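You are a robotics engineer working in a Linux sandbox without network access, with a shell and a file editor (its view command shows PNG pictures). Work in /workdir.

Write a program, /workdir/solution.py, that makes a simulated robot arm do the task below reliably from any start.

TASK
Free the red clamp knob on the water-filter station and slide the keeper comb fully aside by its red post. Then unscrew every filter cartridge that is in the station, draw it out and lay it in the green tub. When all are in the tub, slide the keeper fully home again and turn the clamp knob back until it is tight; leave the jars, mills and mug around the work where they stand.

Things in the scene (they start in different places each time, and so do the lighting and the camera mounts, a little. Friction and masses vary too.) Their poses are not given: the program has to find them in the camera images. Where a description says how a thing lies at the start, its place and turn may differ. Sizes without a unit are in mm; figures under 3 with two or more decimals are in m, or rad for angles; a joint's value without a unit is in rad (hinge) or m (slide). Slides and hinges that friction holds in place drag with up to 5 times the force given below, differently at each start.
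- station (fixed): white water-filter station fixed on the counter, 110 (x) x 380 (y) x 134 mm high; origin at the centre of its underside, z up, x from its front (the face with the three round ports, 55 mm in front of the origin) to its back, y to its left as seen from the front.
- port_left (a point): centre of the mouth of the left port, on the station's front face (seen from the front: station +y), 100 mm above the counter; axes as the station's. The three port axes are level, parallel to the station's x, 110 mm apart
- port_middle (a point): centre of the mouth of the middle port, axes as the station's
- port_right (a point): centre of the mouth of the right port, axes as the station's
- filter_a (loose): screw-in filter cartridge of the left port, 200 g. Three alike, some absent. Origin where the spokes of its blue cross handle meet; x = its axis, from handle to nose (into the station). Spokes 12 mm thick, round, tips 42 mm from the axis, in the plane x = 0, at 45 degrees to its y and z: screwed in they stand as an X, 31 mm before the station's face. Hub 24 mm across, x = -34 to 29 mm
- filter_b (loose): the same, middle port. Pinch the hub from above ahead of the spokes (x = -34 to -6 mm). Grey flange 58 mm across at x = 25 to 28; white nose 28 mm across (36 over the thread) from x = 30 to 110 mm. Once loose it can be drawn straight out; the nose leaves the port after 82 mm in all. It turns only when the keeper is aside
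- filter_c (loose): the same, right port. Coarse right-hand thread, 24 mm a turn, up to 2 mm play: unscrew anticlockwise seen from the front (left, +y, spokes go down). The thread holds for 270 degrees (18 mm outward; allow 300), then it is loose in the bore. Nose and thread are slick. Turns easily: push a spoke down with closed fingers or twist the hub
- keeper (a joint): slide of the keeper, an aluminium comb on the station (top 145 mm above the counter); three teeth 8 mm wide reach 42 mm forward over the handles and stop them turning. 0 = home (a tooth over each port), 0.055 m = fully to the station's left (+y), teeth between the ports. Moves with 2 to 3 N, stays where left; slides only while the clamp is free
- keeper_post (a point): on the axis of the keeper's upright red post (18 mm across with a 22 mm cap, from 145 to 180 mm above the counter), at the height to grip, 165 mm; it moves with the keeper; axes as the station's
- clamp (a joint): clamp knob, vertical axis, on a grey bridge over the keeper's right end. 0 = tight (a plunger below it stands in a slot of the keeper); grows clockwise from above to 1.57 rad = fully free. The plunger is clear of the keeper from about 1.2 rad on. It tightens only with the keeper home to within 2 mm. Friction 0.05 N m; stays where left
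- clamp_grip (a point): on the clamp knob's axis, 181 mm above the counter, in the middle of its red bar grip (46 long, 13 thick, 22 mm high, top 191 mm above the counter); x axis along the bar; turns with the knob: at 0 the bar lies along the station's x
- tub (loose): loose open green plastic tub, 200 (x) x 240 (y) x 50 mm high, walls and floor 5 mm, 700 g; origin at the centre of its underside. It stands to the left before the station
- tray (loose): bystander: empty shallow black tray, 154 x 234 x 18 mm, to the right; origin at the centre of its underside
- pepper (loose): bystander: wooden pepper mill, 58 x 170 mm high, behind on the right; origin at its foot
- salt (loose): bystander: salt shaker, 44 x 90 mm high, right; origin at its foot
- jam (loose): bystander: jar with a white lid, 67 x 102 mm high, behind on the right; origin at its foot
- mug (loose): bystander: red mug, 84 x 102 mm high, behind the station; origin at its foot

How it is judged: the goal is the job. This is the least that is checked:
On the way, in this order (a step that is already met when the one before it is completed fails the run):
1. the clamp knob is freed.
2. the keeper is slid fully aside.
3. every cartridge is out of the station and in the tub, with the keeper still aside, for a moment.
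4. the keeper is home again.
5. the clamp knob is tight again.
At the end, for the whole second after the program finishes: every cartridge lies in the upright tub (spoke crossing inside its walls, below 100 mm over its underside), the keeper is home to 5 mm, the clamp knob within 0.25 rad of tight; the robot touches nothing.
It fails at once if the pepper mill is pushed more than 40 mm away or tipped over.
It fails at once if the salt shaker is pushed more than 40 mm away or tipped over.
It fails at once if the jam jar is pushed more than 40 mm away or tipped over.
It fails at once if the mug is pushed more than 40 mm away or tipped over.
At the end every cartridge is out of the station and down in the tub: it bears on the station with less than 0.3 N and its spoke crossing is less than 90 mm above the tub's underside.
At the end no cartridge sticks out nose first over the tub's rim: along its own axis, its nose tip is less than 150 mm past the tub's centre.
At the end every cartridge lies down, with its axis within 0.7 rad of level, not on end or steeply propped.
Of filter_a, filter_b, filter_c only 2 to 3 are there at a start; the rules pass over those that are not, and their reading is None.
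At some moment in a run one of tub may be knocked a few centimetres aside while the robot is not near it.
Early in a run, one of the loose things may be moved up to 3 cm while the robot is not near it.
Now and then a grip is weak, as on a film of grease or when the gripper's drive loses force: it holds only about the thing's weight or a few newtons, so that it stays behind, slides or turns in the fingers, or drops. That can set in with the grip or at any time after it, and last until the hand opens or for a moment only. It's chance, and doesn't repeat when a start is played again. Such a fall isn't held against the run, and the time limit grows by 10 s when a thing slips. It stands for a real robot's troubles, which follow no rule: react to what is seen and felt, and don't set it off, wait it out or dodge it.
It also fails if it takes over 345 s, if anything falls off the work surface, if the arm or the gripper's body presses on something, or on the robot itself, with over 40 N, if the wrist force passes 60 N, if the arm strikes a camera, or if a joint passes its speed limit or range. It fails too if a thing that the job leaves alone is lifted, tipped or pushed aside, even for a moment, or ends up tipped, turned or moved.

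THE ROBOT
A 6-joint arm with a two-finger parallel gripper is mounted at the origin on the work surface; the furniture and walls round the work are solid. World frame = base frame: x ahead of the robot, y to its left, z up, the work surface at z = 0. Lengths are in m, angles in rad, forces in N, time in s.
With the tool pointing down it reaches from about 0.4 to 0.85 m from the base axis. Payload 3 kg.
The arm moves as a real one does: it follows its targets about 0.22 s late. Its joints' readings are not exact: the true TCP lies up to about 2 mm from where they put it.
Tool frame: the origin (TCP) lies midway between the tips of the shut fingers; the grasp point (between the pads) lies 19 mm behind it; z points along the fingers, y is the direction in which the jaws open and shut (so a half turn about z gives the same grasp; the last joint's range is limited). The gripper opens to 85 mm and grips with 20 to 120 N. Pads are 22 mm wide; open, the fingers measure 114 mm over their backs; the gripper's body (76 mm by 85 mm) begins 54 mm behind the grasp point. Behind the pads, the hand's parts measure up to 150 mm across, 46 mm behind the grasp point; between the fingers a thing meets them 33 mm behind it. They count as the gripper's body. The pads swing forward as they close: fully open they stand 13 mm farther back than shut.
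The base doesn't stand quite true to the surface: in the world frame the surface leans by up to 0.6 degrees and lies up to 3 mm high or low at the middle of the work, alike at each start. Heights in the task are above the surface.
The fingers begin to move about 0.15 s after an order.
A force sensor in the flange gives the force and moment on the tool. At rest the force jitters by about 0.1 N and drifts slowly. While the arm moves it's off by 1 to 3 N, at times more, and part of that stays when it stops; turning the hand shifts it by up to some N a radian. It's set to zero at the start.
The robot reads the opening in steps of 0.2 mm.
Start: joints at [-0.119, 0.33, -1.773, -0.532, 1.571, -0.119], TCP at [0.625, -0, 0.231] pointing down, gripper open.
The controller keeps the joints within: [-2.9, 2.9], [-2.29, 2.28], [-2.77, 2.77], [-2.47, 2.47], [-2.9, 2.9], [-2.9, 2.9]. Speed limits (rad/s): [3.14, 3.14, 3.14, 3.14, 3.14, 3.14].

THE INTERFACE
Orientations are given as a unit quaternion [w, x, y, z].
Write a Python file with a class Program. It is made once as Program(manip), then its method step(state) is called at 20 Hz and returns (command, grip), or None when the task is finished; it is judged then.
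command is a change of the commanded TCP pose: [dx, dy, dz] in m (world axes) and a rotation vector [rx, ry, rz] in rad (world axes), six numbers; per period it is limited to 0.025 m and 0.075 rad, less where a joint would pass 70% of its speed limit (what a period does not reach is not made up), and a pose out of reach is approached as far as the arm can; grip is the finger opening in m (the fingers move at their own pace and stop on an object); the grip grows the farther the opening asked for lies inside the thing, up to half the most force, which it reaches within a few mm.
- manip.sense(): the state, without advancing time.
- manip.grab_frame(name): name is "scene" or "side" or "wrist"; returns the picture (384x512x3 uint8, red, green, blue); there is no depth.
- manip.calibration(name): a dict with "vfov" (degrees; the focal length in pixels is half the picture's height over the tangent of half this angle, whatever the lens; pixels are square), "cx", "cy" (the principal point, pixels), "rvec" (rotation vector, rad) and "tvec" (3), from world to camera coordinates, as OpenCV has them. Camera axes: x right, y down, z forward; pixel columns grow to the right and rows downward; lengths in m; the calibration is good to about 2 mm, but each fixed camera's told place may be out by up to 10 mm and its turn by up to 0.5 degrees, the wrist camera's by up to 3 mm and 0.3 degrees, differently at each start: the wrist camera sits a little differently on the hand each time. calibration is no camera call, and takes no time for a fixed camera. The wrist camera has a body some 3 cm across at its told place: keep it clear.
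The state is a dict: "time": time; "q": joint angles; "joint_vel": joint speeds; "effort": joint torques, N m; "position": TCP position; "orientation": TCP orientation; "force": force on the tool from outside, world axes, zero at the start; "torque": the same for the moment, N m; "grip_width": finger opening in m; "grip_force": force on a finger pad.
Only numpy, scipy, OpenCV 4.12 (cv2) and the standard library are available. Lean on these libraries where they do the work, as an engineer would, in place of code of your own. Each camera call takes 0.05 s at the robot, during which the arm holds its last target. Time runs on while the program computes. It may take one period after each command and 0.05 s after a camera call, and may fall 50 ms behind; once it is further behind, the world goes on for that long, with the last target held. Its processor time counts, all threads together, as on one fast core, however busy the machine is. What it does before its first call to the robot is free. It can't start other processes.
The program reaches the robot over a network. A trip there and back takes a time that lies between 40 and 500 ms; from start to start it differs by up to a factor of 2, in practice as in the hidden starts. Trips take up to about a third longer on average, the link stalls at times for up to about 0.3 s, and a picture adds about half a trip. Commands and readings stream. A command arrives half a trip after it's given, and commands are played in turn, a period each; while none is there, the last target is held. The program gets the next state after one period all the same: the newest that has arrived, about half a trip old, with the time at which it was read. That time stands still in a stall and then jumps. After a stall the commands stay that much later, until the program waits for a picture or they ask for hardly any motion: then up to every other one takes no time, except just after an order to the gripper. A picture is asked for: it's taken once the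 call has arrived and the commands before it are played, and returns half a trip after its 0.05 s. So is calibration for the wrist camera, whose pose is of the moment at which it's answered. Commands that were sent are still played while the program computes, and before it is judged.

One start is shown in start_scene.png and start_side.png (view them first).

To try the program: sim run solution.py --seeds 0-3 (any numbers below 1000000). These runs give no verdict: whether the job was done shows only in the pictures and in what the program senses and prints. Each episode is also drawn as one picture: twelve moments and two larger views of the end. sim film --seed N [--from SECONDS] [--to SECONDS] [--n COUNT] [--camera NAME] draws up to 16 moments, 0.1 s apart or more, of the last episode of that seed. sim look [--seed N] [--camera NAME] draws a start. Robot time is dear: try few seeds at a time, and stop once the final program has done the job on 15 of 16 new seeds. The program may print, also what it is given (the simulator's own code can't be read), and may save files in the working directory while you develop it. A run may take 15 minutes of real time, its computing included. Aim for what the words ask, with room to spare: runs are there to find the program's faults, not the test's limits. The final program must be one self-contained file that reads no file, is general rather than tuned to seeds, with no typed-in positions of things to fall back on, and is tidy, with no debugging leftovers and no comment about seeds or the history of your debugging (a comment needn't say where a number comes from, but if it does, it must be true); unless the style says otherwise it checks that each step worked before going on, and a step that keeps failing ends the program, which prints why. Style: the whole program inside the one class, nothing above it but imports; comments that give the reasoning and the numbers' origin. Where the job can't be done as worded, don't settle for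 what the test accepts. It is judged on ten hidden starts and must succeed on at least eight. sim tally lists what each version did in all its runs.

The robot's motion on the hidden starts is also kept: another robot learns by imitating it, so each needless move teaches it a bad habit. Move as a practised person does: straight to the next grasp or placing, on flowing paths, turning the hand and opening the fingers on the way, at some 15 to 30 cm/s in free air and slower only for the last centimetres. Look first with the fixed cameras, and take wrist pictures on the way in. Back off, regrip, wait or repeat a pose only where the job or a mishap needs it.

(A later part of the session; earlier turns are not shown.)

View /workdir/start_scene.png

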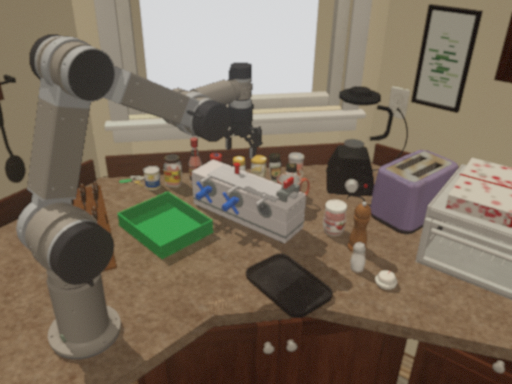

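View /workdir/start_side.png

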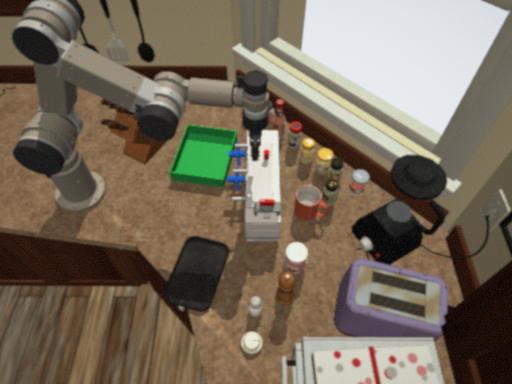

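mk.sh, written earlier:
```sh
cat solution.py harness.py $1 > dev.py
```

```bash
cd /workdir && wc -l solution.py && sed -n 1,560p solution.py
```

```bash
cd /workdir && sed -n 561,840p solution.py
```

```bash
cd /workdir && sed -n 841,1200p solution.py; awk 'length>120{print FILENAME": "FNR}' solution.py; cat mk.sh
```

```text
1112 solution.py
import itertools
from collections import deque, namedtuple

import cv2
import numpy as np
from scipy.optimize import least_squares
from scipy.spatial.distance import cdist
from scipy.spatial.transform import Rotation


class Program:
    """Frees the keeper, moves every cartridge into the tub and locks the keeper again.

    The job is a generator that yields one command per period. A pose is [x, y, z, yaw, pitch, roll]
    in m and rad (turns about z, y, x). The hand's pose has its origin at the TCP, x towards the wrist
    camera and z up the hand, so zero angles point the fingers down; positive pitch leans it forward.
    Shapes are written in mm. A rigid contact builds up about 20 N per mm, faster than the lagging arm
    can be stopped, so the paths rest on vision and geometry, and force only serves as a last guard.
    """

    DT = 0.05
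    FAST = 0.25         # m/s in free air
    TURN_RATE = 1.3     # rad/s, under the controller's 1.5 so that no command is cut short
    TRIES = 4
    MAX_SWING = 0.58    # rad of the first joint; the elbow then passes the wall cabinet's corner by some 15 mm

    # Station frame, from the task text. The places of the post and the knob on the station are not
    # given there and were triangulated from wrist pictures.
    PORTS = {"left": 0.11, "middle": 0.0, "right": -0.11}
    FACE_X, SPOKES_X, AXIS_Z, TRAVEL = -0.055, -0.086, 0.100, 0.055
    POST, KNOB = (0.012, 0.050), (0.012, -0.150)
    KNOB_FREE = 1.57

    LEAD, THREAD = 0.024, 0.018     # advance per turn, and the advance that frees the thread
    NOSE_X = 0.110
    PINCH_X = -0.024                # the leaning 22 mm pads stay 5 mm clear of the spokes
    PINCH_LEAN = 0.25               # unfolds the arm while it draws; more would bring the camera near the post
    PINCH_DEPTH = 0.016             # hub axis behind the fingertips
    OPEN = 0.044                    # 10 mm to spare on either side of the hub
    CARRY_Z = 0.19                  # a cartridge that droops in the grip still clears the tub's load

    View = namedtuple("View", "image R t f c")

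    def __init__(self, manip):
        self.manip = manip
        self.grip = 0.085
        self.mount = np.zeros(6)    # error of the wrist camera's told place and turn, tool frame
        self.shift = {"scene": np.zeros(2), "side": np.zeros(2)}    # error of the fixed cameras, pixels
        self.waiting = []           # ports whose cartridge has not been touched yet
        self.removed = 0            # how many cartridges have been unscrewed
        self.laid = []              # poses of the cartridges in the tub, tub frame
        self.side = 1               # the tub fills from its left (1) or from its right (-1)
        window = np.hanning(9)[1:-1]
        self.window = window / window.sum()
        self.make_shapes()
        self.script = self.job()

    def step(self, state):
        self.state = state
        try:
            return next(self.script, None)
        except RuntimeError as reason:
            print("Stopped:", reason)
            return None

    def job(self):
        self.sent = np.r_[self.state["position"], 0.0, 0.0, 0.0]
        self.trail = deque(maxlen=len(self.window))
        self.halt()
        yield from self.survey()
        yield from self.turn_knob(0.0, self.KNOB_FREE)
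        yield from self.slide_keeper(0.0, self.TRAVEL)
        while self.waiting:
            yield from self.remove_cartridge(self.waiting.pop(0))
        yield from self.slide_keeper(self.TRAVEL, 0.0)
        yield from self.turn_knob(self.KNOB_FREE, 0.0)
        yield from self.tick(len(self.window))
        print(f"Done: {self.removed} cartridges in the tub, keeper home, clamp tight.")

    # ---------------------------------------------------------------- geometry

    @staticmethod
    def turn(pose):
        return Rotation.from_euler("ZYX", pose[3:])

    def place(self, pose, points):
        """Points given in the frame `pose`, expressed in that frame's parent."""
        return np.asarray(points) @ self.turn(pose).as_matrix().T + pose[:3]

    def local(self, pose, points):
        return (np.asarray(points) - pose[:3]) @ self.turn(pose).as_matrix()

    def compose(self, frame, pose):
        return np.r_[self.place(frame, pose[:3]), (self.turn(frame) * self.turn(pose)).as_euler("ZYX")]

    def relative(self, frame, pose):
        return np.r_[self.local(frame, pose[:3]), (self.turn(frame).inv() * self.turn(pose)).as_euler("ZYX")]

    def at(self, x, y, z, yaw=0.0, pitch=0.0, roll=0.0):
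        """World pose of a place on the station; the counter's slight lean is kept out of the angles."""
        return np.r_[self.place(self.station, [x, y, z]), self.station[3] + yaw, pitch, roll]

    def screwed_in(self, port):
        return self.at(self.SPOKES_X, self.PORTS[port], self.AXIS_Z, roll=np.pi / 4)

    def make_shapes(self):
        """Convex point sets for outlines in pictures, and balls (x, y, z, radius) for clearances."""
        ring = np.array([(0, np.cos(a), np.sin(a)) for a in np.arange(16) * np.pi / 8])
        ball = np.array([(np.cos(a), 0, 0) + np.sin(a) * p for a in np.arange(9) * np.pi / 8 for p in ring])
        along = np.array([1, 0, 0])
        hub = np.r_[12 * ring - 34 * along, 12 * ring + 25 * along]
        spokes = [np.r_[6 * ball + 36 * way, 6 * ball - 36 * way] for way in ring[[0, 4]]]
        self.handle_parts = [part / 1000 for part in (hub, *spokes)]
        self.nose_parts = [np.r_[radius * ring + start * along, radius * ring + end * along] / 1000
                           for radius, start, end in ((29, 25, 28), (17, 30, 62), (14, 30, 110))]
        self.tub_box = np.array(list(itertools.product((-100, 100), (-120, 120), (0, 50)))) / 1000
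        self.knob_box = np.array(list(itertools.product((-23, 23), (-6.5, 6.5), (169, 191)))) / 1000

        self.core_balls = np.array([(x, 0, 0, 12) for x in (-22, -8, 8)]
                                   + [(48, 0, 0, 18), (64, 0, 0, 14), (80, 0, 0, 14), (96, 0, 0, 14)]) / 1000
        self.spoke_balls = np.array([(*(r * p), 6) for p in ring[::4] for r in (18, 27, 36)]) / 1000
        rims = [(*(radius * p + x * along), 2) for x, radius in ((26.5, 27), (108, 12), (-32, 10)) for p in ring]
        self.cartridge_balls = np.r_[self.core_balls, self.spoke_balls, np.array(rims) / 1000]

    @staticmethod
    def hand_balls(opening):
        """Pads, finger links, knuckles, body and camera, from the task's sizes and the camera's told place."""
        half = opening * 500
        finger = [(x, half + y, z, 5) for x in (-6, 6) for y in (5, 10) for z in (5, 14, 23, 32)]
        finger += [(-11, half + 9, 50, 8), (11, half + 9, 50, 8), (0, half + 25, 52, 8), (0, 58, 85, 14)]
        rest = [(0, 0, 112, 42), (0, 0, 160, 45), (80, 17, 142, 20)]
        return np.r_[finger, np.multiply(finger, (1, -1, 1, 1)), rest] / 1000

    def moved(self, pose, balls):
        return np.c_[self.place(pose, balls[:, :3]), balls[:, 3]]

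    def box_clearance(self, balls, frame, boxes):
        """Least gap between balls and boxes, each box given by two corners in mm in `frame`."""
        points, boxes = self.local(frame, balls[:, :3])[:, None], np.array(boxes) / 1000
        outside = np.maximum(boxes[:, 0] - points, points - boxes[:, 1])
        distance = np.linalg.norm(np.maximum(outside, 0), axis=2) + np.minimum(outside.max(2), 0)
        return (distance - balls[:, 3:]).min()

    def station_clearance(self, balls):
        """Least gap to the station with its keeper aside, and to the cartridges still screwed in."""
        body, post, clamp = [(-55, -190, 0), (55, 190, 146)], [(0, 92, 0), (24, 118, 181)], [(-32, -176, 0), (55, -125, 192)]
        teeth = [[(-97, y - 4, 130), (-50, y + 4, 146)] for y in (-55, 55, 165)]
        handles = [[(-120, y - 33, 67), (-55, y + 33, 133)] for y in (1000 * self.PORTS[p] for p in self.waiting)]
        return self.box_clearance(balls, self.station, [body, post, clamp, *teeth, *handles])

    def wrist(self, hand):
        """The arm's last two axes meet 227 mm up the hand (fitted to joint readings)."""
        return self.place(hand, (0, 0, 0.227))

    def overswing(self, hand):
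        """How far a hand pose would turn the first joint past its bound; the wrist is 74 mm left of the arm's plane."""
        x, y, _ = self.wrist(hand)
        return np.arctan2(y, x) - np.arcsin(0.074 / np.hypot(x, y)) - self.MAX_SWING

    def within_swing(self, hand):
        """The pose, swung to the right about the base as far as the bound asks."""
        return self.compose(np.array([0, 0, 0, -max(self.overswing(hand), 0), 0, 0]), hand)

    # ---------------------------------------------------------------- motion

    def tick(self, count=1):
        """Commands a 0.35 s running mean of the goal, which joins straight legs into a flowing path."""
        for _ in range(count):
            self.trail.append(self.goal)
            pose = self.window @ np.array(self.trail)
            # At most 15 mm a period, which the controller never cuts short, so `sent` stays true.
            pose = self.sent + (pose - self.sent) * min(1, 0.015 / (np.linalg.norm((pose - self.sent)[:3]) + 1e-9))
            command = np.r_[pose[:3] - self.sent[:3], (self.turn(pose) * self.turn(self.sent).inv()).as_rotvec()]
            self.sent = pose
            yield command, self.grip

    def go(self, pose, speed=FAST, unless=None):
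        """Moves the goal straight to `pose`; stops the arm and returns False as soon as `unless` holds."""
        start, way = self.goal, pose - self.goal
        seconds = max(np.linalg.norm(way[:3]) / speed, np.linalg.norm(way[3:]) / self.TURN_RATE)
        count = max(1, int(np.ceil(seconds / self.DT)))
        for i in range(count):
            self.goal = start + way * (i + 1) / count
            yield from self.tick()
            if unless and unless():
                self.halt()
                return False
        return True

    def halt(self, lift=0.0):
        """Takes back up to 15 mm of what the lagging arm has not yet done; `lift` makes it recoil upwards."""
        back = self.state["position"] - self.sent[:3]
        self.goal = self.sent + np.r_[back * min(1, 0.015 / (np.linalg.norm(back) + 1e-9)), 0, 0, 0]
        if lift:
            self.goal[2] = self.state["position"][2] + lift
        self.trail.extend([self.goal] * len(self.window))

    def hand(self):
        pointing = Rotation.from_quat(self.state["orientation"], scalar_first=True)
        return np.r_[self.state["position"], (pointing * Rotation.from_euler("x", np.pi)).as_euler("ZYX")]

    def wait(self, seconds, until):
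        """Holds the goal until a condition is met, by the robot's clock, which stands still when the link stalls."""
        deadline = self.state["time"] + seconds
        while self.state["time"] < deadline and not until():
            yield from self.tick()

    def lag(self):
        """How far the arm is from its goal; a radian counts as 0.1 m."""
        return np.linalg.norm((self.hand() - self.goal) * (1, 1, 1, 0.1, 0.1, 0.1))

    def arrive(self, within):
        yield from self.wait(1.3, lambda: self.lag() < within)

    def force_guard(self, limit):
        rest = self.state["force"].copy()
        return lambda: np.linalg.norm(self.state["force"] - rest) > limit

    def pinch(self, opening):
        """Closes as the arm covers its last millimetres (the fingers start late) and waits until they stop."""
        yield from self.arrive(0.006)
        self.grip, before = opening, self.state["grip_width"]
        widths = {}

        def stopped():
            widths[self.state["time"]] = self.state["grip_width"]
            latest = list(widths.values())[-3:]
            return len(latest) == 3 and latest[0] < before - 0.001 and np.ptp(latest) < 0.001

        yield from self.wait(2.0, stopped)

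    def release(self, opening):
        """The fingers answer sooner than the arm, so the next move may be ordered 0.15 s after them."""
        self.grip = opening
        yield from self.tick(3)

    def rise(self, height):
        yield from self.go(np.r_[self.goal[:2], max(height, self.goal[2]), self.goal[3:]], 0.2)

    # ---------------------------------------------------------------- pictures

    @staticmethod
    def project(view, points):
        seen = points @ view.R.T + view.t
        return seen[..., :2] / seen[..., 2:] * view.f + view.c

    @staticmethod
    def on_level(view, pixels, height):
        """Where the rays through `pixels` reach a given height."""
        origin, rays = -view.R.T @ view.t, np.c_[(pixels - view.c) / view.f, np.ones(len(pixels))] @ view.R
        return origin + rays * (height - origin[2]) / rays[:, 2:]

    @staticmethod
    def sample(image, pixels, outside=0.0):
        grid = pixels.astype(np.float32).reshape(-1, pixels.shape[-2], 2)
        return cv2.remap(image, grid, None, cv2.INTER_LINEAR, borderValue=outside).reshape(pixels.shape[:-1])

    @staticmethod
    def colour(view, name):
        """Masks from channel ratios, which hold in light and in shadow."""
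        r, g, b = cv2.split(cv2.GaussianBlur(view.image.astype(np.float32), (0, 0), 0.6))
        if name == "red":
            mask = r > 2 * np.maximum(g, b) + 10
        elif name == "green":
            mask = g > 1.25 * np.maximum(r, b) + 5
        elif name == "blue":
            mask = (b > 1.5 * r + 8) & (b > 1.2 * g)
        elif name == "counter":
            mask = (r > g) & (g > b) & (b < 0.74 * r - 4)
        else:
            mask = np.minimum(r, b) > np.maximum(0.74 * np.maximum(r, g), 45)
        return mask.astype(np.uint8)

    @staticmethod
    def outline(mask):
        contours = cv2.findContours(mask, cv2.RETR_LIST, cv2.CHAIN_APPROX_NONE)[0]
        pixels = np.concatenate([c[:, 0] for c in contours if len(c) > 12] + [np.zeros((0, 2), int)])
        return pixels[((pixels > 1) & (pixels < np.array(mask.shape[::-1]) - 2)).all(1)]

    def beyond(self, view, pose, parts, pixels):
        """How many pixels lie between `pixels` and the outline of convex parts; negative inside."""
        gaps, rotation = [], self.turn(pose).as_matrix()
        for part in parts:
            corners = self.project(view, part @ rotation.T + pose[:3])
            hull = corners[cv2.convexHull(corners.astype(np.float32), returnPoints=False)[:, 0]]
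            normal = (np.roll(hull, -1, 0) - hull) @ [[0, -1], [1, 0]]
            normal /= np.linalg.norm(normal, axis=1, keepdims=True)
            gaps.append((pixels @ normal.T - (hull * normal).sum(1)).max(1))
        return np.min(gaps, axis=0)

    @staticmethod
    def prior(error, spread):
        """A prior cut into 25 small residuals, so that a robust loss does not discard it as an outlier."""
        return np.tile(error / spread / 5, 25)

    def told_view(self, name):
        image, told = self.manip.grab_frame(name), self.manip.calibration(name)
        focal = 0.5 * image.shape[0] / np.tan(np.radians(told["vfov"]) / 2)
< truncated lines 300-311 >
... self.state
        image = self.manip.grab_frame("wrist")
        self.state = after = self.manip.sense()
        share = 0.075 / max(after["time"] - before["time"], 0.15)
        first, second = (Rotation.from_quat(s["orientation"], scalar_first=True) for s in (before, after))
        rotation = Rotation.from_rotvec(share * (first * second.inv()).as_rotvec()) * second
        position = after["position"] + share * (before["position"] - after["position"])
        return self.mounted(image, self.mount, rotation.as_matrix(), position)

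    def hand_in(self, view):
        """The hand's pose at the moment of a wrist picture."""
        camera = self.mounted(None, self.mount, np.diag([1, -1, -1]), np.zeros(3))
        return np.r_[view.R.T @ (camera.t - view.t), Rotation.from_matrix(view.R.T @ camera.R).as_euler("ZYX")]

    # ---------------------------------------------------------------- finding the station

    def survey(self):
        """Finds the station, the cartridges and the tub, normally without moving."""
        for _ in range(self.TRIES):
            views = [self.told_view(name) for name in (*self.shift, "wrist")]
            state = self.manip.sense()
            rotation = Rotation.from_quat(state["orientation"], scalar_first=True).as_matrix()
            position = state["position"]
            wrist = views[-1]
            self.lens = wrist._replace(R=wrist.R @ rotation, t=wrist.R @ position + wrist.t)
            self.station = self.guess_station(views)
            if self.fit_station(wrist.image, rotation, position):
                break
            yield from self.go(self.at(-0.04, 0.0, 0.26))
            yield from self.arrive(0.001)
        else:
            raise RuntimeError("the station cannot be found in the pictures")
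        self.shift = {name: self.align(view) for name, view in zip(self.shift, views)}
        fixed = [view._replace(c=view.c + shift) for view, shift in zip(views, self.shift.values())]
        views = fixed + [self.mounted(wrist.image, self.mount, rotation, position)]
        self.waiting = [port for port in self.PORTS if np.median([self.blueness(v, port) for v in views]) > 0.3]
        if len(self.waiting) < 2:
            raise RuntimeError("fewer than two cartridges are seen in the station")
        self.tub = self.find_tub(views)
        self.scenery = self.blue_places(fixed)    # labels and the like, not to be taken for a dropped cartridge

    def landmarks(self):
        return {"red": np.array([(*self.POST, 0.17), (*self.KNOB, 0.182)]),
                "blue": np.array([(self.SPOKES_X - 0.01, y, self.AXIS_Z) for y in self.PORTS.values()])}

    def guess_station(self, views):
        """Slides the pattern of red and blue landmarks over top-down maps of the arm's reach."""
        cell = 0.005
        grid = np.dstack(np.meshgrid(np.arange(0.2, 1.0, cell), np.arange(-0.6, 0.6, cell)))
        layers = []
        for name, points in self.landmarks().items():
            plane = np.dstack([grid, np.full(grid.shape[:2], points[:, 2].mean())])
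            maps = [self.sample(self.colour(v, name).astype(np.float32), self.project(v, plane)) for v in views]
            layer = sum(np.sqrt(np.minimum(cv2.GaussianBlur(m, (0, 0), 2), 0.6)) for m in maps)
            layers += [(layer, point) for point in points]
        found = []
        for yaw in np.radians(np.arange(-45, 46, 2)):
            turn = Rotation.from_euler("z", yaw)
            score = sum(cv2.warpAffine(layer, np.c_[np.eye(2), -turn.apply(point)[:2] / cell], layer.shape[::-1])
                        for layer, point in layers)
            found.append((score.max(), *grid.reshape(-1, 2)[score.argmax()], 0, yaw, 0, 0))
        return np.array(max(found)[1:])

    @staticmethod
    def along(segments, count):
        """Points on edges, and points just ahead of them; an edge has its bright side on the right."""
        points = np.concatenate([np.linspace(a, b, count) for a, b in segments])
        ahead = np.repeat([np.subtract(b, a) for a, b in segments], count, axis=0)
        return np.stack([points, points + 0.01 * ahead]) / 1000

    def hand_edges(self):
        """Edges of the open pads and the palm in the tool frame, fitted to wrist pictures of eight starts."""
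        right = [((10.9, 44.2, -48), (10.9, 44.2, -23)), ((10.9, 49.3, -32), (10.9, 49.3, -48)),
                 ((3, 42.7, -13.6), (-5, 42.7, -13.6)), ((13.8, 13, -76.7), (13.8, 8, -76.7))]
        left = [(np.multiply(b, (1, -1, 1)), np.multiply(a, (1, -1, 1))) for a, b in right]
        return self.along(right + left, 8)

    def top_edges(self):
        """The rim of the station's top, a little inside its rounding, and of the keeper, measured in wrist pictures."""
        x, y, z, k = 54.5, 189.5, 133.2, 145
        edges = [((x, 183, z), (x, 40, z)), ((x, 30, z), (x, -115, z)), ((48, -y, z), (-48, -y, z)),
                 ((-x, -184, z), (-x, -152, z)), ((-x, 135, z), (-x, 184, z)), ((-48, y, z), (48, y, z)),
                 ((-50, -100, k), (-50, -10, k)), ((-50, 10, k), (-50, 100, k)), ((29.6, 20, k), (29.6, -115, k))]
        for tooth in (-110, 0, 110):
            edges += [((-58, tooth - 3.7, k), (-94, tooth - 3.7, k)), ((-94, tooth + 3.7, k), (-58, tooth + 3.7, k))]
        return self.along(edges, 12)

    def normals(self, view, edges):
        pixels, ahead = self.project(view, edges)
        normal = (ahead - pixels) @ [[0, 1], [-1, 0]]
        return pixels, normal / np.linalg.norm(normal, axis=1, keepdims=True)

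    def find_edges(self, view, grey, edges, reach, contrast):
        """The steepest rise across each edge point; the normal comes back zero where there is none."""
        pixels, normal = self.normals(view, edges)
        steps = np.arange(-reach, reach + 0.1, 0.25)
        profile = self.sample(grey, pixels[:, None] + steps[:, None] * normal[:, None], np.nan)
        rise = np.nan_to_num(profile[:, 6:] - profile[:, :-6])
        return pixels + steps[3:-3][rise.argmax(1), None] * normal, normal * (rise.max(1) > contrast)[:, None]

    def best_match(self, view, grey, edges, candidates, spacing):
        """Which of many placings of the edge points finds the most rising edges in the picture."""
        pixels, step = self.project(view, candidates), spacing * self.normals(view, edges)[1]
        logs = cv2.GaussianBlur(np.log(grey + 15), (0, 0), 0.6 * spacing)
        rise = self.sample(logs, pixels + step, np.nan) - self.sample(logs, pixels - step, np.nan)
        return np.nansum(np.clip(rise, 0, 0.3), axis=1).argmax()

    def fit_station(self, image, *tool):
        """Fits the station and the camera's mount to one wrist picture of the top's rim and the fingers.

        Seeing both at once gives the station's place relative to the real fingers, to about 1 mm.
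        Returns whether enough of the rim, along the station and across it, agrees with the fit.
        """
        hand, top, in_tool = self.hand_edges(), self.top_edges(), (np.eye(3), np.zeros(3))
        smooth = cv2.GaussianBlur(image.astype(np.float32), (0, 0), 0.7)
        grey, white = smooth.mean(2), smooth.min(2)

        # Shadows and the station's back face make many edges, so the whole pattern is matched first.
        offsets = np.array(list(itertools.product(np.arange(-8, 9) * 0.0005, repeat=3)))
        mount = np.r_[offsets[self.best_match(self.lens, grey, hand, hand[0] - offsets[:, None], 1)], 0, 0, 0]
        slides = np.array(list(itertools.product(np.arange(-8, 9) * 0.002, np.arange(-8, 9) * 0.002, [0])))
        yaws = np.radians(np.arange(-6, 6.1, 0.5))
        turned = np.array([self.place(self.station + (0, 0, 0, yaw, 0, 0), top[0]) for yaw in yaws])
        best = self.best_match(self.mounted(image, mount, *tool), white, self.place(self.station, top),
                               np.concatenate(turned[:, None] + slides[:, None]), 2)
        x = np.r_[self.station + np.r_[slides[best % len(slides)], yaws[best // len(slides)], 0, 0], mount]
        # The counter's height and lean and the mount's errors are small by the task's limits.
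        spread = np.r_[1, 1, 0.002, 1, 0.004, 0.004, [0.002] * 6]

        def scenes(x):
            return ((self.mounted(image, x[6:], *tool), self.place(x[:6], top)),
                    (self.mounted(image, x[6:], *in_tool), hand))

        def misfit(x):
            errors = [((self.project(view, edges[0]) - pixels) * normal).sum(1)
                      for (view, edges), (pixels, normal) in zip(scenes(x), seen)]
            return np.concatenate(errors + [self.prior(x, spread)])

        for reach in (4, 2.5):
            (outer, rim), (inner, _) = scenes(x)
            seen = self.find_edges(outer, white, rim, reach, 12), self.find_edges(inner, grey, hand, 3, 4)
            fit = least_squares(misfit, x, loss="cauchy", f_scale=0.6, x_scale=0.001, ftol=1e-4)
            x = fit.x
        self.station, self.mount = x[:6], x[6:]
        pixels, normal = seen[0]
        fitting = normal.any(1) & (np.abs(fit.fun[:len(pixels)]) < 1.2)
        in_sight = self.sample(cv2.dilate(grey, np.ones((9, 9))), pixels) > 65    # not behind the black fingers
        crosswise = np.abs(top[1] - top[0])[:, 0] > 0
        return fitting[in_sight].mean() > 0.6 and min(fitting[crosswise].sum(), fitting[~crosswise].sum()) >= 12

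    def align(self, view):
        """The pixel shift that puts a fixed camera's landmarks on the station, whose place is now known."""
        shifts = np.array(list(itertools.product(np.arange(-10, 10.1, 0.5), repeat=2)))
        score = 0
        for name, points in self.landmarks().items():
            blurred = cv2.GaussianBlur(self.colour(view, name).astype(np.float32), (0, 0), 2.5)
            pixels = self.project(view, self.place(self.station, points))
            score = score + self.sample(blurred, pixels + shifts[:, None]).sum(1)
        return shifts[score.argmax()]

    def blueness(self, view, port):
        points = self.place(self.screwed_in(port), np.r_[self.core_balls[:3], self.spoke_balls][:, :3])
        blue = cv2.dilate(self.colour(view, "blue"), np.ones((3, 3))).astype(np.float32)
        return self.sample(blue, self.project(view, points)).mean()

    # ---------------------------------------------------------------- finding the tub and the cartridges

    def fit_tub(self, views, guesses):
        """Fits the tub's outline where green meets the counter; None if that does not match."""
        seen = []
        for view in views:
            pixels = self.outline(cv2.morphologyEx(self.colour(view, "green"), cv2.MORPH_OPEN, np.ones((3, 3))))
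            counter = cv2.dilate(cv2.erode(self.colour(view, "counter"), np.ones((3, 3))), np.ones((9, 9)))
            pixels = pixels[counter[pixels[:, 1], pixels[:, 0]] > 0]
            seen.append(pixels[::1 + len(pixels) // 150])
        count = sum(map(len, seen))
        if count < 40:
            return None

        def pose(x):
            counter = self.place(self.station, self.local(self.station, (*x[:2], 0)) * (1, 1, 0))
            return np.r_[x[:2], counter[2], (x[2] + np.pi / 2) % np.pi - np.pi / 2, 0, 0]

        def misfit(x, guess):
            tub = pose(x)
            gaps = [self.beyond(view, tub, [self.tub_box], pixels) + 0.5 for view, pixels in zip(views, seen)]
            return np.concatenate(gaps + [(x - guess) / (0.05, 0.05, 0.5)])

        fits = []
        for guess in guesses:
            x = guess = guess[[0, 1, 3]]
            for loss in ("soft_l1", "cauchy"):
                fit = least_squares(misfit, x, args=(guess,), loss=loss, x_scale=(1, 1, 8), ftol=3e-3)
                x = fit.x
            fits.append(fit)
        best = min(fits, key=lambda fit: fit.cost)
        return pose(best.x) if np.mean(np.abs(best.fun[:count]) < 2.5) > 0.7 else None

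    def find_tub(self, views):
        """Finds the tub afresh, starting from the largest green patch in the two fixed views."""
        patches = []
        for view in views[:2]:
            _, _, stats, centres = cv2.connectedComponentsWithStats(self.colour(view, "green"))
            patches += zip(stats[1:, cv2.CC_STAT_AREA], self.on_level(view, centres[1:], 0.025).tolist())
        tub = self.fit_tub(views, [np.r_[max(patches)[1], yaw] for yaw in (-1, 0, 1)]) if patches else None
        if tub is None:
            raise RuntimeError("the tub cannot be found in the pictures")
        return tub

    def update_tub(self, view):
        """The tub may have been knocked aside since it was last seen."""
        tub = self.fit_tub([view], [self.tub])
        self.tub = self.find_tub([*map(self.told_view, self.shift), view]) if tub is None else tub

    def over_tub(self, points):
        return (np.abs(self.local(self.tub, points)[..., :2]) < (0.097, 0.117)).all(-1)

    def fit_cartridge(self, views, guesses, spread):
        """Refines the best of the guesses; None if nothing there looks like a handle.

        The blue outline must lie on the handle's, and no part may cover bare counter or tub.
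        """
        balls, centres = np.r_[self.spoke_balls, self.core_balls], np.array(guesses)[:, :3]
        seen, lengths = [], []
        for view in views:
            bare = self.colour(view, "counter") | self.colour(view, "green")
            bare = cv2.morphologyEx(bare, cv2.MORPH_OPEN, np.ones((3, 3)))
            room = cv2.distanceTransform(1 - bare, cv2.DIST_L2, 3) - cv2.distanceTransform(bare, cv2.DIST_L2, 3)
            scale = view.f / (view.R @ centres.mean(0) + view.t)[2]
            pixels = self.outline(self.colour(view, "blue"))
            pixels = pixels[cdist(pixels, self.project(view, centres)).min(1) < (0.046 + spread[1]) * scale]
            stride = 1 + len(pixels) // 140
            seen.append((view, pixels[::stride], room, scale))
            lengths += [stride / scale] * len(pixels[::stride])
        if len(lengths) < 40:
            return None

        def misfit(x, guess):
            """x is the pose, then the pixels by which the blue mask falls short of the true outline."""
            points = self.place(x[:6], balls[:, :3])
            gaps = [self.beyond(view, x[:6], self.handle_parts, pixels) + x[6] for view, pixels, _, _ in seen]
            covers = [np.maximum(balls[:, 3] * scale - 2 - self.sample(room, self.project(view, points), 99.0), 0)
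                      for view, _, room, scale in seen]
            return np.concatenate(gaps + covers + [self.prior(x - guess, np.r_[spread, 0.3])])

        # The unknowns are counted from 1 so that the finite differences get one step size throughout.
        unit = np.array([1, 1, 1, 25, 25, 25, 300]) / 100
        fits = [(least_squares(lambda d: misfit(start + (d - 1) * unit, start), np.ones(7), loss="cauchy",
                               f_scale=1.5, diff_step=0.02, ftol=2e-3, max_nfev=25), start)
                for start in np.c_[guesses, np.full(len(guesses), 0.3)]]
        best, start = min(fits, key=lambda pair: pair[0].cost)
```

```text
        matched = np.dot(np.abs(best.fun[:len(lengths)]) < 1.5, lengths)    # m, of some 0.3 for a bare handle
        return (start + (best.x - 1) * unit)[:6] if matched > 0.05 else None

    def covered(self, view, poses):
        """Mask of what the given cartridges take up in a picture."""
        mask = np.zeros(view.image.shape[:2], np.uint8)
        for pose, part in itertools.product(poses, self.handle_parts + self.nose_parts):
            points = self.place(pose, part)
            if (points @ view.R[2] + view.t[2]).min() > 0.02:    # in front of the lens
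                cv2.fillConvexPoly(mask, cv2.convexHull(np.round(self.project(view, points)).astype(np.int32)), 1)
        return cv2.dilate(mask, np.ones((5, 5)))

    def blue_spots(self, view, known, thickness):
        """Pixels deep inside blue patches that no known cartridge accounts for, the deepest first."""
        depth = cv2.distanceTransform(self.colour(view, "blue") & (1 - self.covered(view, known)), cv2.DIST_L2, 3)
        pixels = np.argwhere((depth > thickness) & (depth == cv2.dilate(depth, np.ones((21, 21)))))[:, ::-1]
        return pixels[np.argsort(-depth[pixels[:, 1], pixels[:, 0]])]

    def blue_places(self, views):
        """Where the fixed cameras see blue that no known cartridge accounts for, taken to lie on the counter."""
        return np.concatenate([self.on_level(view, self.blue_spots(view, self.others(), 1.5), 0.04) for view in views])

    def likely_poses(self, view, spots):
        """Yields a bonus and poses for each way a cartridge can come to rest."""
        steps = np.array(list(itertools.product(np.arange(-4, 5) * 0.006, np.arange(-4, 5) * 0.006, [0])))
        ways = ((0, False, 0.035, 0.1, 0.78),       # on its nose and two spokes
                (-0.15, False, 0.045, 0.25, 0),     # on its nose and one spoke
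                (-0.1, False, 0.035, -0.5, 0.78),   # on its tail and two spokes, or nose up on the rim
                (-0.2, True, 0.075, 0.45, 0.78),    # handle up on the rim
                (-0.2, True, 0.075, 0.45, 0))
        for bonus, on_rim, height, pitch, roll in ways:
            places = (self.on_level(view, spots, self.station[2] + height)[:, None] + steps).reshape(-1, 3)
            angles = np.array([(yaw, pitch, roll) for yaw in np.arange(-20, 20) * np.pi / 20])
            axes = Rotation.from_euler("ZYX", angles).apply((1, 0, 0))
            tail, nose = (places[:, None] + x * axes for x in (-0.034, self.NOSE_X))
            possible = (np.abs(self.local(self.station, nose)[..., :2]) > (0.045, 0.18)).any(2)
            if on_rim:
                possible &= self.over_tub(tail) != self.over_tub(nose)
            i, j = np.nonzero(possible)
            yield bonus, np.c_[places[i], angles[j]]

        # In a port it hangs over the lower lip; the white station behind the nose costs it 0.6 of the score.
        ports = [y for port, y in self.PORTS.items() if port not in self.waiting]
        y, out, droop, roll = np.array(list(itertools.product(
            ports, np.arange(0.035, 0.11, 0.005), np.arange(0.05, 0.65, 0.08), np.arange(4) * np.pi / 8))).T
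        places = np.c_[self.FACE_X - out * np.cos(droop), y, self.AXIS_Z - 0.003 - out * np.sin(droop)]
        yield 0.1, np.c_[self.place(self.station, places), np.full(len(y), self.station[3]), -droop, roll]

    def find_cartridge(self, view, known):
        """The clearest cartridge in a wrist picture besides the `known` ones, lying anyhow; None if there is none.

        Scores a blue-and-white template (at best 2.6); what the fingers or other cartridges hide counts half.
        """
        spots = self.blue_spots(view, known, 3.5)[:4]
        if not len(spots):
            return None
        hidden = (self.covered(view, known) > 0) | (view.image.max(2) < 40)
        maps = {name: cv2.GaussianBlur(np.where(hidden, 0.5, self.colour(view, name)).astype(np.float32), (0, 0), 2)
                for name in ("blue", "white")}
        sides = np.array([(0.7, -0.7), (-0.7, 0.7)])    # level, across a cartridge that lies on two spokes
        template = [("blue", 0.7, self.spoke_balls[2::3, :3] * 1000),
                    ("blue", 0.6, [(-28, 0, 0), (-15, 0, 0), (0, 0, 0)]),
                    ("blue", -0.2, [(-44, 0, 0)]),
                    ("white", 1.3, [(x, *side) for x in (40, 55, 80, 103) for side in 10 * sides]),
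                    ("white", -0.6, [(122, 0, 0)] + [(x, *side) for x in (80, 100) for side in 21 * sides])]
        found = []
        for score, poses in self.likely_poses(view, spots):
            if len(poses):
                turns = Rotation.from_euler("ZYX", poses[:, 3:]).as_matrix()
                for name, weight, points in template:
                    points = poses[:, None, :3] + (turns @ np.transpose(points) / 1000).transpose(0, 2, 1)
                    score = score + weight * self.sample(maps[name], self.project(view, points), 0.5).mean(1)
                found.append((score.max(), *poses[score.argmax()]))
        good = [guess for score, *guess in found if score > max(1.65, max(found)[0] - 0.12)]
        return self.fit_cartridge([view], good, (0.004, 0.004, 0.004, 0.06, 0.04, 0.25)) if good else None

    def take_stock(self, view):
        """Looks for the removed cartridges in and around the tub; notes those that lie well, returns the others."""
        waiting, poses = [self.screwed_in(port) for port in self.waiting], []
        while len(poses) < self.removed and (pose := self.find_cartridge(view, waiting + poses)) is not None:
            poses.append(pose)
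        self.laid = [self.relative(self.tub, pose) for pose in poses if self.lies_in_tub(pose)]
        return [pose for pose in poses if not self.lies_in_tub(pose)]

    # ---------------------------------------------------------------- clamp knob and keeper

    def knob_angle(self, view):
        pixels = self.outline(self.colour(view, "red"))
        centre = self.project(view, self.place(self.station, (*self.KNOB, 0.18)))
        pixels = pixels[np.linalg.norm(pixels - centre, axis=1) < 60]
        if len(pixels) < 40:
            raise RuntimeError("the clamp knob cannot be seen")
        angles = np.linspace(0, self.KNOB_FREE, 31)
        gaps = [self.beyond(view, self.at(*self.KNOB, 0, -a), [self.knob_box], pixels) for a in angles]
        return angles[np.minimum(np.abs(gaps), 3).sum(1).argmin()]

    def turn_knob(self, angle, end):
        """Turns the bar between jaws set 1.5 mm wider than it, like a spanner, until the stop is felt.

        Clamped, the bar would drag the stiff arm round with it by whatever the two axes are apart.
        """
        height, jaws = 0.175, 0.0145    # the fingertips stay 6 mm above the knob's disc
        way = 1 if end else -1
        past = end + 0.12 * way         # 0.07 rad of play in the jaws, and the rest seats the knob

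        def twist():
            return way * (self.state["torque"][2] - rest)

        for _ in range(self.TRIES):
            self.grip = 0.034
            yield from self.go(self.at(*self.KNOB, 0.215, -angle))
            yield from self.go(self.at(*self.KNOB, 0.205, -angle), 0.05)
            yield from self.go(self.at(*self.KNOB, height, -angle), 0.1)
            rest = self.state["torque"][2]
            yield from self.pinch(jaws)
            yield from self.go(self.at(*self.KNOB, height, -past))
            seated = max(twist(), 0.05) + 0.15
            yield from self.wait(1.2, lambda: twist() > seated and abs(self.hand()[3] - self.goal[3]) < 0.1)
            turned = twist() > seated and self.state["grip_width"] < jaws + 0.002
            yield from self.release(0.036 if turned else 0.06)
            yield from self.go(self.at(*self.KNOB, 0.22, -past), 0.15)
            if not turned:
                yield from self.arrive(0.002)
                angle = self.knob_angle(self.wrist_view())
            if turned or abs(angle - end) < 0.08:
                return
            print(f"The clamp knob stopped at {angle:.2f} rad; turning it again.")
        raise RuntimeError("the clamp knob will not turn")

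    def slide_keeper(self, slide, end):
        """Sets the open jaws astride the post and pushes it with one pad until the stop is felt.

        Clamping the post would tie the stiff arm to the slide, and every 0.1 mm by which the path dips
        would load the wrist; a pad that only pushes can slip up and down.
        """
        x, y = self.POST
        way, height, opening = np.sign(end - slide), 0.159, 0.036    # the cap meets the pad's middle

        def push():
            return -way * self.turn(self.station).inv().apply(self.state["force"] - rest)[1]

        def lead(width):
            """How far the TCP runs ahead of the post; shut on its 22 mm cap, the jaws read 21 mm."""
            return way * (width - 0.021) / 2

        def reached():
            return self.local(self.station, self.state["position"])[1] - y - lead(self.state["grip_width"])

        for _ in range(self.TRIES):
            self.grip = opening
            yield from self.go(self.at(x, y + slide, 0.215))
            yield from self.go(self.at(x, y + slide, 0.203), 0.06)
            yield from self.go(self.at(x, y + slide, height), 0.12)
            yield from self.arrive(0.02)
            rest = self.state["force"].copy()
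            stop = y + end + lead(opening)
            yield from self.go(self.at(x, stop, height), 0.08)
            # Sideways the arm yields about 0.3 mm per N: make up for the drag, plus 1.5 mm to meet the stop.
            sliding = push()
            past = 0.0015 + 0.0003 * np.clip(sliding, 2, 16)
            for _ in range(3):
                yield from self.go(self.at(x, stop + way * past, height), 0.02)
                yield from self.wait(0.9, lambda: way * (end - reached()) < 0.002 and push() > sliding + 3)
                if push() > sliding + 2:
                    break
                past += 0.0012
            slide, felt = reached(), push() > sliding + 2
            yield from self.release(max(0.056, self.state["grip_width"]))
            yield from self.go(self.at(x, y + slide + lead(opening), 0.218), 0.2)
            if felt and way * (end - slide) < 0.003:
                return
            print(f"The keeper stopped at {slide * 1000:.0f} mm; pushing it again.")
        raise RuntimeError("the keeper will not slide to its stop")

    # ---------------------------------------------------------------- cartridges

    def remove_cartridge(self, port):
        pose = yield from self.loosen(port)
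        self.removed += 1
        for _ in range(self.TRIES + 2):
            if pose is not None and (yield from self.transfer(pose)) and self.tub_holds_all():
                return
            print(f"The {port} cartridge is not seen lying in the tub; looking for it.")
            pose = yield from self.search()
            if pose is None:
                return
        raise RuntimeError(f"the {port} cartridge cannot be brought into the tub")

    def unscrew(self, y, advance, strokes):
        """Sweeps the upright spoke over to the left with shut fingers, a quarter turn a stroke.

        Twisting the hub is no good here: the teeth and the next handle leave the hand little room to roll.
        The rubber pads lock on a spoke's round tip, so the fingers go down beside it, 31 mm right of the
        axis and 5 mm short of the tooth there, and push on its shank. The first stroke finds an X and
        starts between its upper spokes, so four strokes make 45 + 3 * 90 degrees, less the play.
        Points are in mm left of and above the port's axis, and allow for the corners that the lag cuts.
        """
        blocked = None

        def to(turned, left, up, speed):
            x = self.SPOKES_X - min(advance + self.LEAD * turned / 360, self.THREAD + 0.004)
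            if not (yield from self.go(self.at(x, y + left / 1000, self.AXIS_Z + up / 1000), speed, blocked)):
                raise InterruptedError

        self.grip = 0.0
        fresh = advance < self.LEAD / 16
        try:
            yield from to(0, 8 if fresh else -20, 90, self.FAST)
            blocked = self.force_guard(20)
            for stroke in range(strokes):
                upright = 90 * stroke - 45 * fresh
                if upright < 0:
                    yield from to(0, 7, 55, 0.12)
                    yield from to(0, 7, 22, 0.09)
                else:
                    yield from to(upright, -31, 57, 0.16)
                    yield from to(upright, -31, 16, 0.12)
                    yield from self.tick(3)
                    yield from to(upright + 50, 10, 20, 0.09)
                yield from to(upright + 70, 22, 13, 0.07)
                yield from to(upright + 90, *((23, 1) if upright < 180 else (26, -3)), 0.05)
                yield from self.tick(3)
                yield from to(upright + 90, 22, 57, 0.16)
        except InterruptedError:
            print("The fingers caught on a spoke; backing off.")
            yield from self.rise(self.at(0, y, self.AXIS_Z + 0.06)[2])

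    def loosen(self, port):
        """Unscrews a cartridge until a picture shows that its thread is free; returns its pose, or None if it fell."""
        y, advance, strokes = self.PORTS[port], 0.0, 4
        for _ in range(self.TRIES):
            yield from self.unscrew(y, advance, strokes)
            self.grip = self.OPEN
            yield from self.go(self.at(self.SPOKES_X - self.THREAD + self.PINCH_X, y, 0.155, 0, self.PINCH_LEAN), 0.15)
            yield from self.arrive(0.008)
            # In the play of the bore the handle sags, by some 5 mm once the thread is free.
            guesses = [self.at(self.SPOKES_X - out, y, self.AXIS_Z - out / 4, pitch=-3 * out, roll=roll)
                       for out, roll in ((0.020, 0), (0.012, np.pi / 4), (0.003, 0))]
            pose = self.fit_cartridge([self.wrist_view()], guesses, (0.01, 0.002, 0.0005, 0.02, 0.02, 0.5))
            if pose is None:
                return None
            advance = self.SPOKES_X - self.local(self.station, pose[:3])[0]
            if advance > self.THREAD - 0.001:
                return pose
            print(f"The {port} cartridge is only {advance * 1000:.0f} mm out; turning on.")
            strokes = int(np.ceil((self.THREAD + 0.001 - advance) / (self.LEAD / 4)))
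        raise RuntimeError(f"the {port} cartridge will not unscrew")

    def nose_in_port(self, pose):
        x, y, z = self.local(self.station, self.place(pose, (self.NOSE_X, 0, 0)))
        return x > self.FACE_X and abs(y) < 0.13 and z > self.AXIS_Z - 0.03

    def lies_in_tub(self, pose):
        crossing, nose = self.local(self.tub, self.place(pose, [(0, 0, 0), (self.NOSE_X, 0, 0)]))
        return bool((np.abs(crossing) < (0.09, 0.11, 0.08)).all() and (np.abs(nose[:2]) < (0.11, 0.13)).all()
                    and abs(np.sin(pose[4])) < np.sin(0.62))    # on its tail and two spokes it stands at 0.55

    def others(self):
        return [self.compose(self.tub, pose) for pose in self.laid] + [self.screwed_in(p) for p in self.waiting]

    def grasp(self, pose, x, angles, depth):
        hand = np.r_[self.place(pose, (x, 0, 0)), angles]
        return np.r_[self.place(hand, (0, 0, -depth)), angles]

    def choose_grasp(self, pose):
        """For a cartridge out of its port: the grasp that clears everything and does not cramp the arm."""
        walls = [[(x, -120, 0), (x + 5, 120, 50)] for x in (-100, 95)]
        walls += [[(-100, y, 0), (100, y + 5, 50)] for y in (-120, 115)] + [[(-900, -900, -50), (900, 900, 5)]]
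        things = np.concatenate([self.moved(pose, self.spoke_balls - (0, 0, 0, 0.002))]
                                + [self.moved(other, self.cartridge_balls) for other in self.others()])
        opened, closed = self.hand_balls(self.OPEN), self.hand_balls(0.024)
        options = []
        for x, flip, pitch, roll in itertools.product((-0.022, -0.026, 0.075), (0, np.pi),
                                                      (0, 0.25, 0.45, -0.25, -0.45), (0, 0.3, 0.6, -0.3, -0.6)):
            yaw = (pose[3] + flip + np.pi) % (2 * np.pi) - np.pi
            hand = self.grasp(pose, x, (yaw, pitch, roll), 0.013)    # shallow: the tips stay above the tray's rim
            # The last joint must reach the yaw, and the wrist should stay 0.53 m out, clear of the shoulder.
            wrist = np.linalg.norm(self.wrist(hand)[:2])
            if abs(yaw) > 2.2 or wrist < min(0.5, np.linalg.norm(hand[:2]) - 0.01) or self.overswing(hand) > 0:
                continue
```

```text
            balls = self.moved(hand, np.concatenate([closed] + [opened + (0, 0, up, 0) for up in (0, 0.025, 0.05)]))
            gap = min(self.station_clearance(balls), self.box_clearance(balls, self.tub, walls),
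                      (cdist(balls[:, :3], things[:, :3]) - balls[:, 3:] - things[:, 3]).min())
            cost = 4 * max(0.53 - wrist, 0) + 6 * abs(x + 0.022) + 0.1 * (flip > 0) + 0.1 * np.hypot(pitch, roll)
            if gap > -0.002:
                options.append((cost - 150 * min(gap, 0.005), hand.tolist()))
        if not options:
            raise RuntimeError("a cartridge lies where the hand has no room to grip it")
        return np.array(min(options)[1])

    def transfer(self, pose):
        """Takes a cartridge from `pose` to the tub; returns False if it was lost on the way."""
        ported = self.nose_in_port(pose) and pose[4] > -0.2
        if ported:
            hand = self.grasp(pose, self.PINCH_X, (self.station[3], self.PINCH_LEAN, 0), self.PINCH_DEPTH)
        else:
            hand = self.choose_grasp(pose)
            yield from self.go(np.r_[self.place(hand, (0, 0, 0.1)), hand[3:]])
            yield from self.arrive(0.002)
            closer = self.fit_cartridge([self.found_in, self.wrist_view()], [pose], (0.01, 0.01, 0.01, 0.2, 0.2, 0.3))
            pose = pose if closer is None else closer
            hand = self.choose_grasp(pose)
        self.grip = self.OPEN
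        above = np.r_[self.place(hand, (0, 0, 0.055)), hand[3:]]
        if np.linalg.norm(above[:2] - self.goal[:2]) > 0.015 or not ported:
            yield from self.go(above, 0.15)
            yield from self.arrive(0.008)
        else:
            yield from self.go(above, 0.1)
        if not (yield from self.go(hand, 0.12 if ported else 0.05, self.force_guard(15))):
            return False
        yield from self.pinch(0.010)
        held = self.relative(hand, pose)
        leave = self.draw_out(pose) if self.nose_in_port(pose) else self.pick_up(pose)
        return not self.lost() and (yield from leave) and (yield from self.lay(held))

    def lost(self):
        """The fingers are asked for 10 mm, so they close well past the 24 mm hub once it is gone."""
        return self.state["grip_width"] < 0.017

    def shifted(self, pose, away, up):
        """A pose moved away from the station's face and up."""
        return pose + (-away * np.cos(self.station[3]), -away * np.sin(self.station[3]), up, 0, 0, 0)

    def draw_out(self, pose):
        """Draws the nose clear of the port and, while lifting, of the teeth, which reach 42 mm forward."""
        start, stuck = self.goal, self.force_guard(25)
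        inside = self.local(self.station, self.place(pose, (self.NOSE_X, 0, 0)))[0] - self.FACE_X
        sag = 0.005 if pose[4] > -0.1 else 0.0    # taken out, so that a level nose runs free in the bore

        def weak():
            """While the bore still carries the cartridge, a failing grip can be renewed without a drop."""
            return self.lost() or stuck() or self.state["grip_force"] < 15

        lifted = np.r_[self.shifted(start, inside + 0.052, 0)[:2], 0.165, start[3], start[4] + 0.15, start[5]]
        return ((yield from self.go(self.shifted(start, 0.008, 0.6 * sag), 0.025, weak))
                and (yield from self.go(self.shifted(start, max(inside - 0.025, 0.008), sag), 0.12, weak))
                and (yield from self.go(self.shifted(start, inside + 0.018, sag), 0.12, self.lost))
                and (yield from self.go(lifted, self.FAST, self.lost)))

    def pick_up(self, pose):
        """Lifts a fallen cartridge, backing out from under the teeth and handles as far as it must."""
        start = self.goal
        balls = np.r_[self.moved(pose, self.cartridge_balls), self.moved(start, self.hand_balls(0.024))]
        room = min(0.006, self.station_clearance(balls) - 0.001)

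        def free(away, height):
            steps = [np.r_[self.shifted(np.zeros(6), away, up)[:3], 0] for up in np.linspace(0, height, 8)]
            return self.station_clearance(np.concatenate([balls + step for step in steps])) > room

        first = next((up for up in (0.06, 0.04, 0.02) if free(0, up)), 0.005)
        back = next((away for away in np.arange(7) * 0.02 if free(away, 0.15)), 0.14)
        return ((yield from self.go(self.shifted(start, 0, first), 0.1, self.lost))
                and (yield from self.go(self.shifted(start, back, first), 0.12, self.lost))
                and (yield from self.go(self.shifted(start, back, 0.18 - start[2]), 0.2, self.lost)))

    def rest_height(self, balls, things, margin):
        """How high balls in the tub's frame must be set to clear other balls, and the floor and rim by 2 mm."""
        on_rim = (np.abs(balls[:, :2]) + balls[:, 3:] + margin / 2 > (0.095, 0.115)).any(1)
        height = (np.where(on_rim, 0.052, 0.007) + balls[:, 3] - balls[:, 2]).max()
        overlap = (balls[:, 3:] + things[:, 3] + margin) ** 2 - cdist(balls[:, :2], things[:, :2]) ** 2
        over = things[:, 2] + np.sqrt(np.maximum(overlap, 0)) - balls[:, 2:3]
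        return over[overlap > 0].max(initial=height)

    def swung(self, held, angle):
        """A cartridge's pose in the hand after it has pivoted between the pads."""
        pivot = np.r_[self.place(held, self.local(held, (0, 0, self.PINCH_DEPTH)) * (1, 0, 0)), 0, 0, 0]
        return self.compose(pivot + (0, 0, 0, 0, angle, 0), held - pivot)

    @staticmethod
    def droop(held, pitch):
        """How far a cartridge is to pivot as it lies down; at 0.3 rad its nose and its low spoke land together.

        One that hangs straight down cannot be levered back, so it is stood on its nose and topples.
        """
        return max(held[4] + pitch - 0.3, 0) if np.cos(held[3]) > 0 and held[4] < 1.3 else 0

    def lay_options(self, held, angles):
        """Places across the tub for given hand angles, the best first: (cost, piled, hand pose at release)."""
        hand, droop = np.r_[0, 0, 0, angles], self.droop(held, angles[1])
        last = self.compose(hand, self.swung(held, -droop))
        cartridge = self.moved(last, self.cartridge_balls)
        if last[4] > 0.7:
            # It needs room to topple, and its nose is let go about 1 cm up, as it would not yield on contact.
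            toppled = np.r_[0, 0, 0, last[3], 0.2, np.pi / 4]
            toppled[:3] = self.place(last, (self.NOSE_X, 0, 0)) - self.place(toppled, (self.NOSE_X, 0, 0))
            cartridge = np.r_[cartridge, self.moved(toppled, self.cartridge_balls)]
        balls = np.r_[cartridge, self.moved(hand, self.hand_balls(self.OPEN))]
        things = np.concatenate([self.moved(pose, self.cartridge_balls) for pose in self.laid] + [np.zeros((0, 4))])
        low, high = (cartridge[:, :2] - cartridge[:, 3:]).min(0), (cartridge[:, :2] + cartridge[:, 3:]).max(0)
        play = np.array([0.089, 0.107]) - (high - low) / 2    # 6 and 8 mm inside the walls
        trail = 0.015 * (droop > 0.15)
        floor, aim = (balls[:, 3] - balls[:, 2]).max() + 0.007, self.side * (0.06 - 0.06 * len(self.laid))
        options = []
        for x, y in itertools.product(np.arange(play[0] - trail, -play[0], -0.009), np.arange(-play[1], play[1], 0.004)):
            offset = np.r_[(x, y) - (low + high) / 2, 0, 0]
            height = self.rest_height(balls + offset, things, 0.003)
            cost = height + 0.3 * self.rest_height(balls + offset, things, 0.009) + 0.05 * abs(y - aim) - 0.03 * x
            options.append((cost - 1.3 * floor, height > floor + 0.008, np.r_[offset[:2], height, angles]))
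        return sorted(options, key=lambda option: option[0])

    def plan_lay(self, held):
        """The hand's poses from touching down to letting go, at a free place in the tub.

        The hand leans forward by up to 30 degrees: that keeps the arm's wrist away from its shoulder and
        above the things that stand near the base. It also rolls until the spokes stand 10 degrees past
        upright, so that each cartridge tips towards the side already filled and the free room stays in one
        piece. A tub far to the left fills from the right, since rolling that way draws the elbow off the wall.
        """
        if not self.laid:
            leftmost = self.compose(self.tub, np.array([-0.057, 0.06, 0.04, 0, 0.52, -0.17]))
            self.side = 1 if self.overswing(leftmost) < -0.01 else -1
        spin = (held[5] + np.pi / 4) % (np.pi / 2) - np.pi / 4
        tipping = -self.side * np.clip(0.17 + self.side * spin, 0, 0.25) if abs(spin) < 0.3 and abs(held[3]) < 1 else 0
        if self.side > 0:
            choices = [(0, pitch, tipping) for pitch in (0.52, 0.44, 0.36, 0.28)]
        else:
            choices = [(0, 0.52, roll) for roll in (tipping, 0.25, 0.35, 0.5)]
        # Turned across the tub, the hand keeps its forward lean by rolling.
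        choices += [(yaw, 0.3 + 0.22 * np.cos(yaw), 0.45 * np.sin(yaw)) for yaw in (0.4, -0.4, 0.9, -0.9, 1.5, -1.5)]

        def candidates():
            """The hand's angles yield first; only if none will do is the cartridge put in a worse place."""
            worse = []
            for angles in choices:
                options = self.lay_options(held, angles)
                yield from (down for cost, piled, down in options if cost < options[0][0] + 0.001 and not piled)
                worse += options
            yield from (down for _, _, down in sorted(worse, key=lambda option: option[0]))

        for down in candidates():
            path = self.landing(self.compose(self.tub, down), held)
            if self.way_is_clear(path[0], path[-1], held):
                return path
        raise RuntimeError("the hand cannot reach into the tub")

    def landing(self, down, held):
        """The way to the release pose for a cartridge that a slip has left hanging nose down.

        Set straight down it would jam. So the hand comes in more upright, lands the nose and draws back
        in an arc, trailing the nose by 15 mm, while the hub pivots in the pads.
        """
        droop = self.droop(held, down[4])
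        if droop < 0.15:
            return [down]

        def nose(hand, share):
            return self.place(self.compose(hand, self.swung(held, -share * droop)), (self.NOSE_X, 0, 0))

        path = []
        for share in np.linspace(0, 1, 7):
            hand = down - (0, 0, 0, 0, (1 - share ** 2) * min(droop, down[4] - 0.1), 0)
            ahead = np.r_[0.015 * (1 - share) * np.array([np.cos(down[3]), np.sin(down[3])]), 0.006 * (share == 0)]
            path.append(hand + np.r_[nose(down, 1) + ahead - nose(hand, share), 0, 0, 0])
        return path

    def way_is_clear(self, touch, down, held):
        """The station's teeth and handles can overhang the tub: checks the way down and the way out."""
        if self.overswing(down) > 0:
            return False
        hand = self.hand_balls(self.OPEN)
        loaded = self.moved(touch, np.r_[hand, self.moved(held, self.cartridge_balls)])
        swept = [loaded + (0, 0, up, 0) for up in np.arange(6) * 0.02]
        swept += [self.moved(down, hand + (0, 0, out, 0)) for out in (0, 0.025, 0.05)]
        return self.station_clearance(np.concatenate(swept)) > 0.008

    def hover(self, hand, pitch):
        """The pose above a place in the tub from which the wrist camera overlooks the whole tub."""
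        return self.within_swing(np.r_[hand[:2], self.CARRY_Z, hand[3], pitch, 0])

    def lay(self, held):
        """Carries the cartridge over the tub, checks both in a picture, lays it down and lifts the hand."""
        if not (yield from self.go(self.hover(self.plan_lay(held)[-1], 0.4), self.FAST, self.lost)):
            return False
        yield from self.arrive(0.015)
        view = self.wrist_view()
        if self.lost():
            return False
        self.update_tub(view)
        path = self.plan_lay(self.seen_in_hand(view, held))
        pressing = self.force_guard(20)

        def mishap():
            return self.lost() or pressing()

        # It is over the free place before its nose passes the rim.
        legs = [(self.shifted(path[0], 0, 0.065), 0.2), (self.shifted(path[0], 0, 0.015), 0.16)]
        for pose, speed in legs + [(pose, 0.06) for pose in path]:
            if not (yield from self.go(pose, speed, mishap)):
                break
        yield from self.wait(1.3, lambda: self.lag() < 0.009 or mishap())    # the fingers let go 0.25 s later
        if self.lost():
            self.halt(lift=0.03)    # the empty fingers must not come down on what they dropped
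        elif pressing():
            self.halt()
        yield from self.release(self.OPEN)
        yield from self.go(np.r_[self.place(self.goal, (0, 0, 0.05)), self.goal[3:]], 0.15)
        yield from self.go(self.hover(self.goal, 0.15))
        yield from self.arrive(0.02)
        return True

    def tub_holds_all(self):
        view = self.wrist_view()
        self.update_tub(view)
        self.take_stock(view)
        return len(self.laid) == self.removed

    def seen_in_hand(self, view, held):
        """The cartridge's pose in the hand now: in a weak grip it may have slid or swung nose down."""
        hand, swings = self.hand_in(view), np.arange(6) * 0.36 * np.sign(np.cos(held[3]))
        guesses = [self.compose(hand, self.swung(held, swing)) for swing in swings]
        pose = self.fit_cartridge([view], guesses, (0.004, 0.002, 0.004, 0.08, 0.15, 0.12))
        return held if pose is None else self.relative(hand, pose)

    def look_at(self, spot):
        """A wrist picture from 0.22 m up with the spot in the open, ahead of the fingers."""
        reach = np.array(spot[:2]) - (0.03, 0)
        reach *= max(1, 0.4 / np.linalg.norm(reach))
        yield from self.go(self.within_swing(np.r_[reach, 0.22, 0, 0, 0]))
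        yield from self.arrive(0.002)
        self.found_in = self.wrist_view()
        self.update_tub(self.found_in)
        return self.found_in

    def search(self):
        """Looks for a lost cartridge where it left the hand, in the tub, and where the fixed cameras see blue.

        Returns its pose, or None if it turns out to lie in the tub.
        """
        here = self.place(self.hand(), (0.03, 0, 0))
        yield from self.release(self.OPEN)
        yield from self.rise(0.17)
        if not self.over_tub(here):
            pose = self.find_cartridge((yield from self.look_at(here)), self.others())
            if pose is not None and not self.over_tub(pose[:3]):
                return pose

        strays = self.take_stock((yield from self.look_at(self.tub)))
        if strays or len(self.laid) == self.removed:
            return strays[0] if strays else None

        spots = self.blue_places(map(self.told_view, self.shift))
        spots = spots[~self.over_tub(spots) & (np.linalg.norm(spots - here, axis=1) < 0.35)
                      & (cdist(spots, self.scenery).min(1, initial=1) > 0.02)]
        for spot in sorted(spots, key=lambda spot: np.linalg.norm(spot - here))[:self.TRIES]:
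            pose = self.find_cartridge((yield from self.look_at(spot)), self.others())
            if pose is not None and not self.over_tub(pose[:3]):
                return pose
        if not self.over_tub(here):
            raise RuntimeError("a cartridge was dropped and cannot be found")
        print("It left the hand over the tub and is nowhere outside; how it lies among the others cannot be seen.")
        return None
solution.py: 146
solution.py: 955
cat solution.py harness.py $1 > dev.py
```

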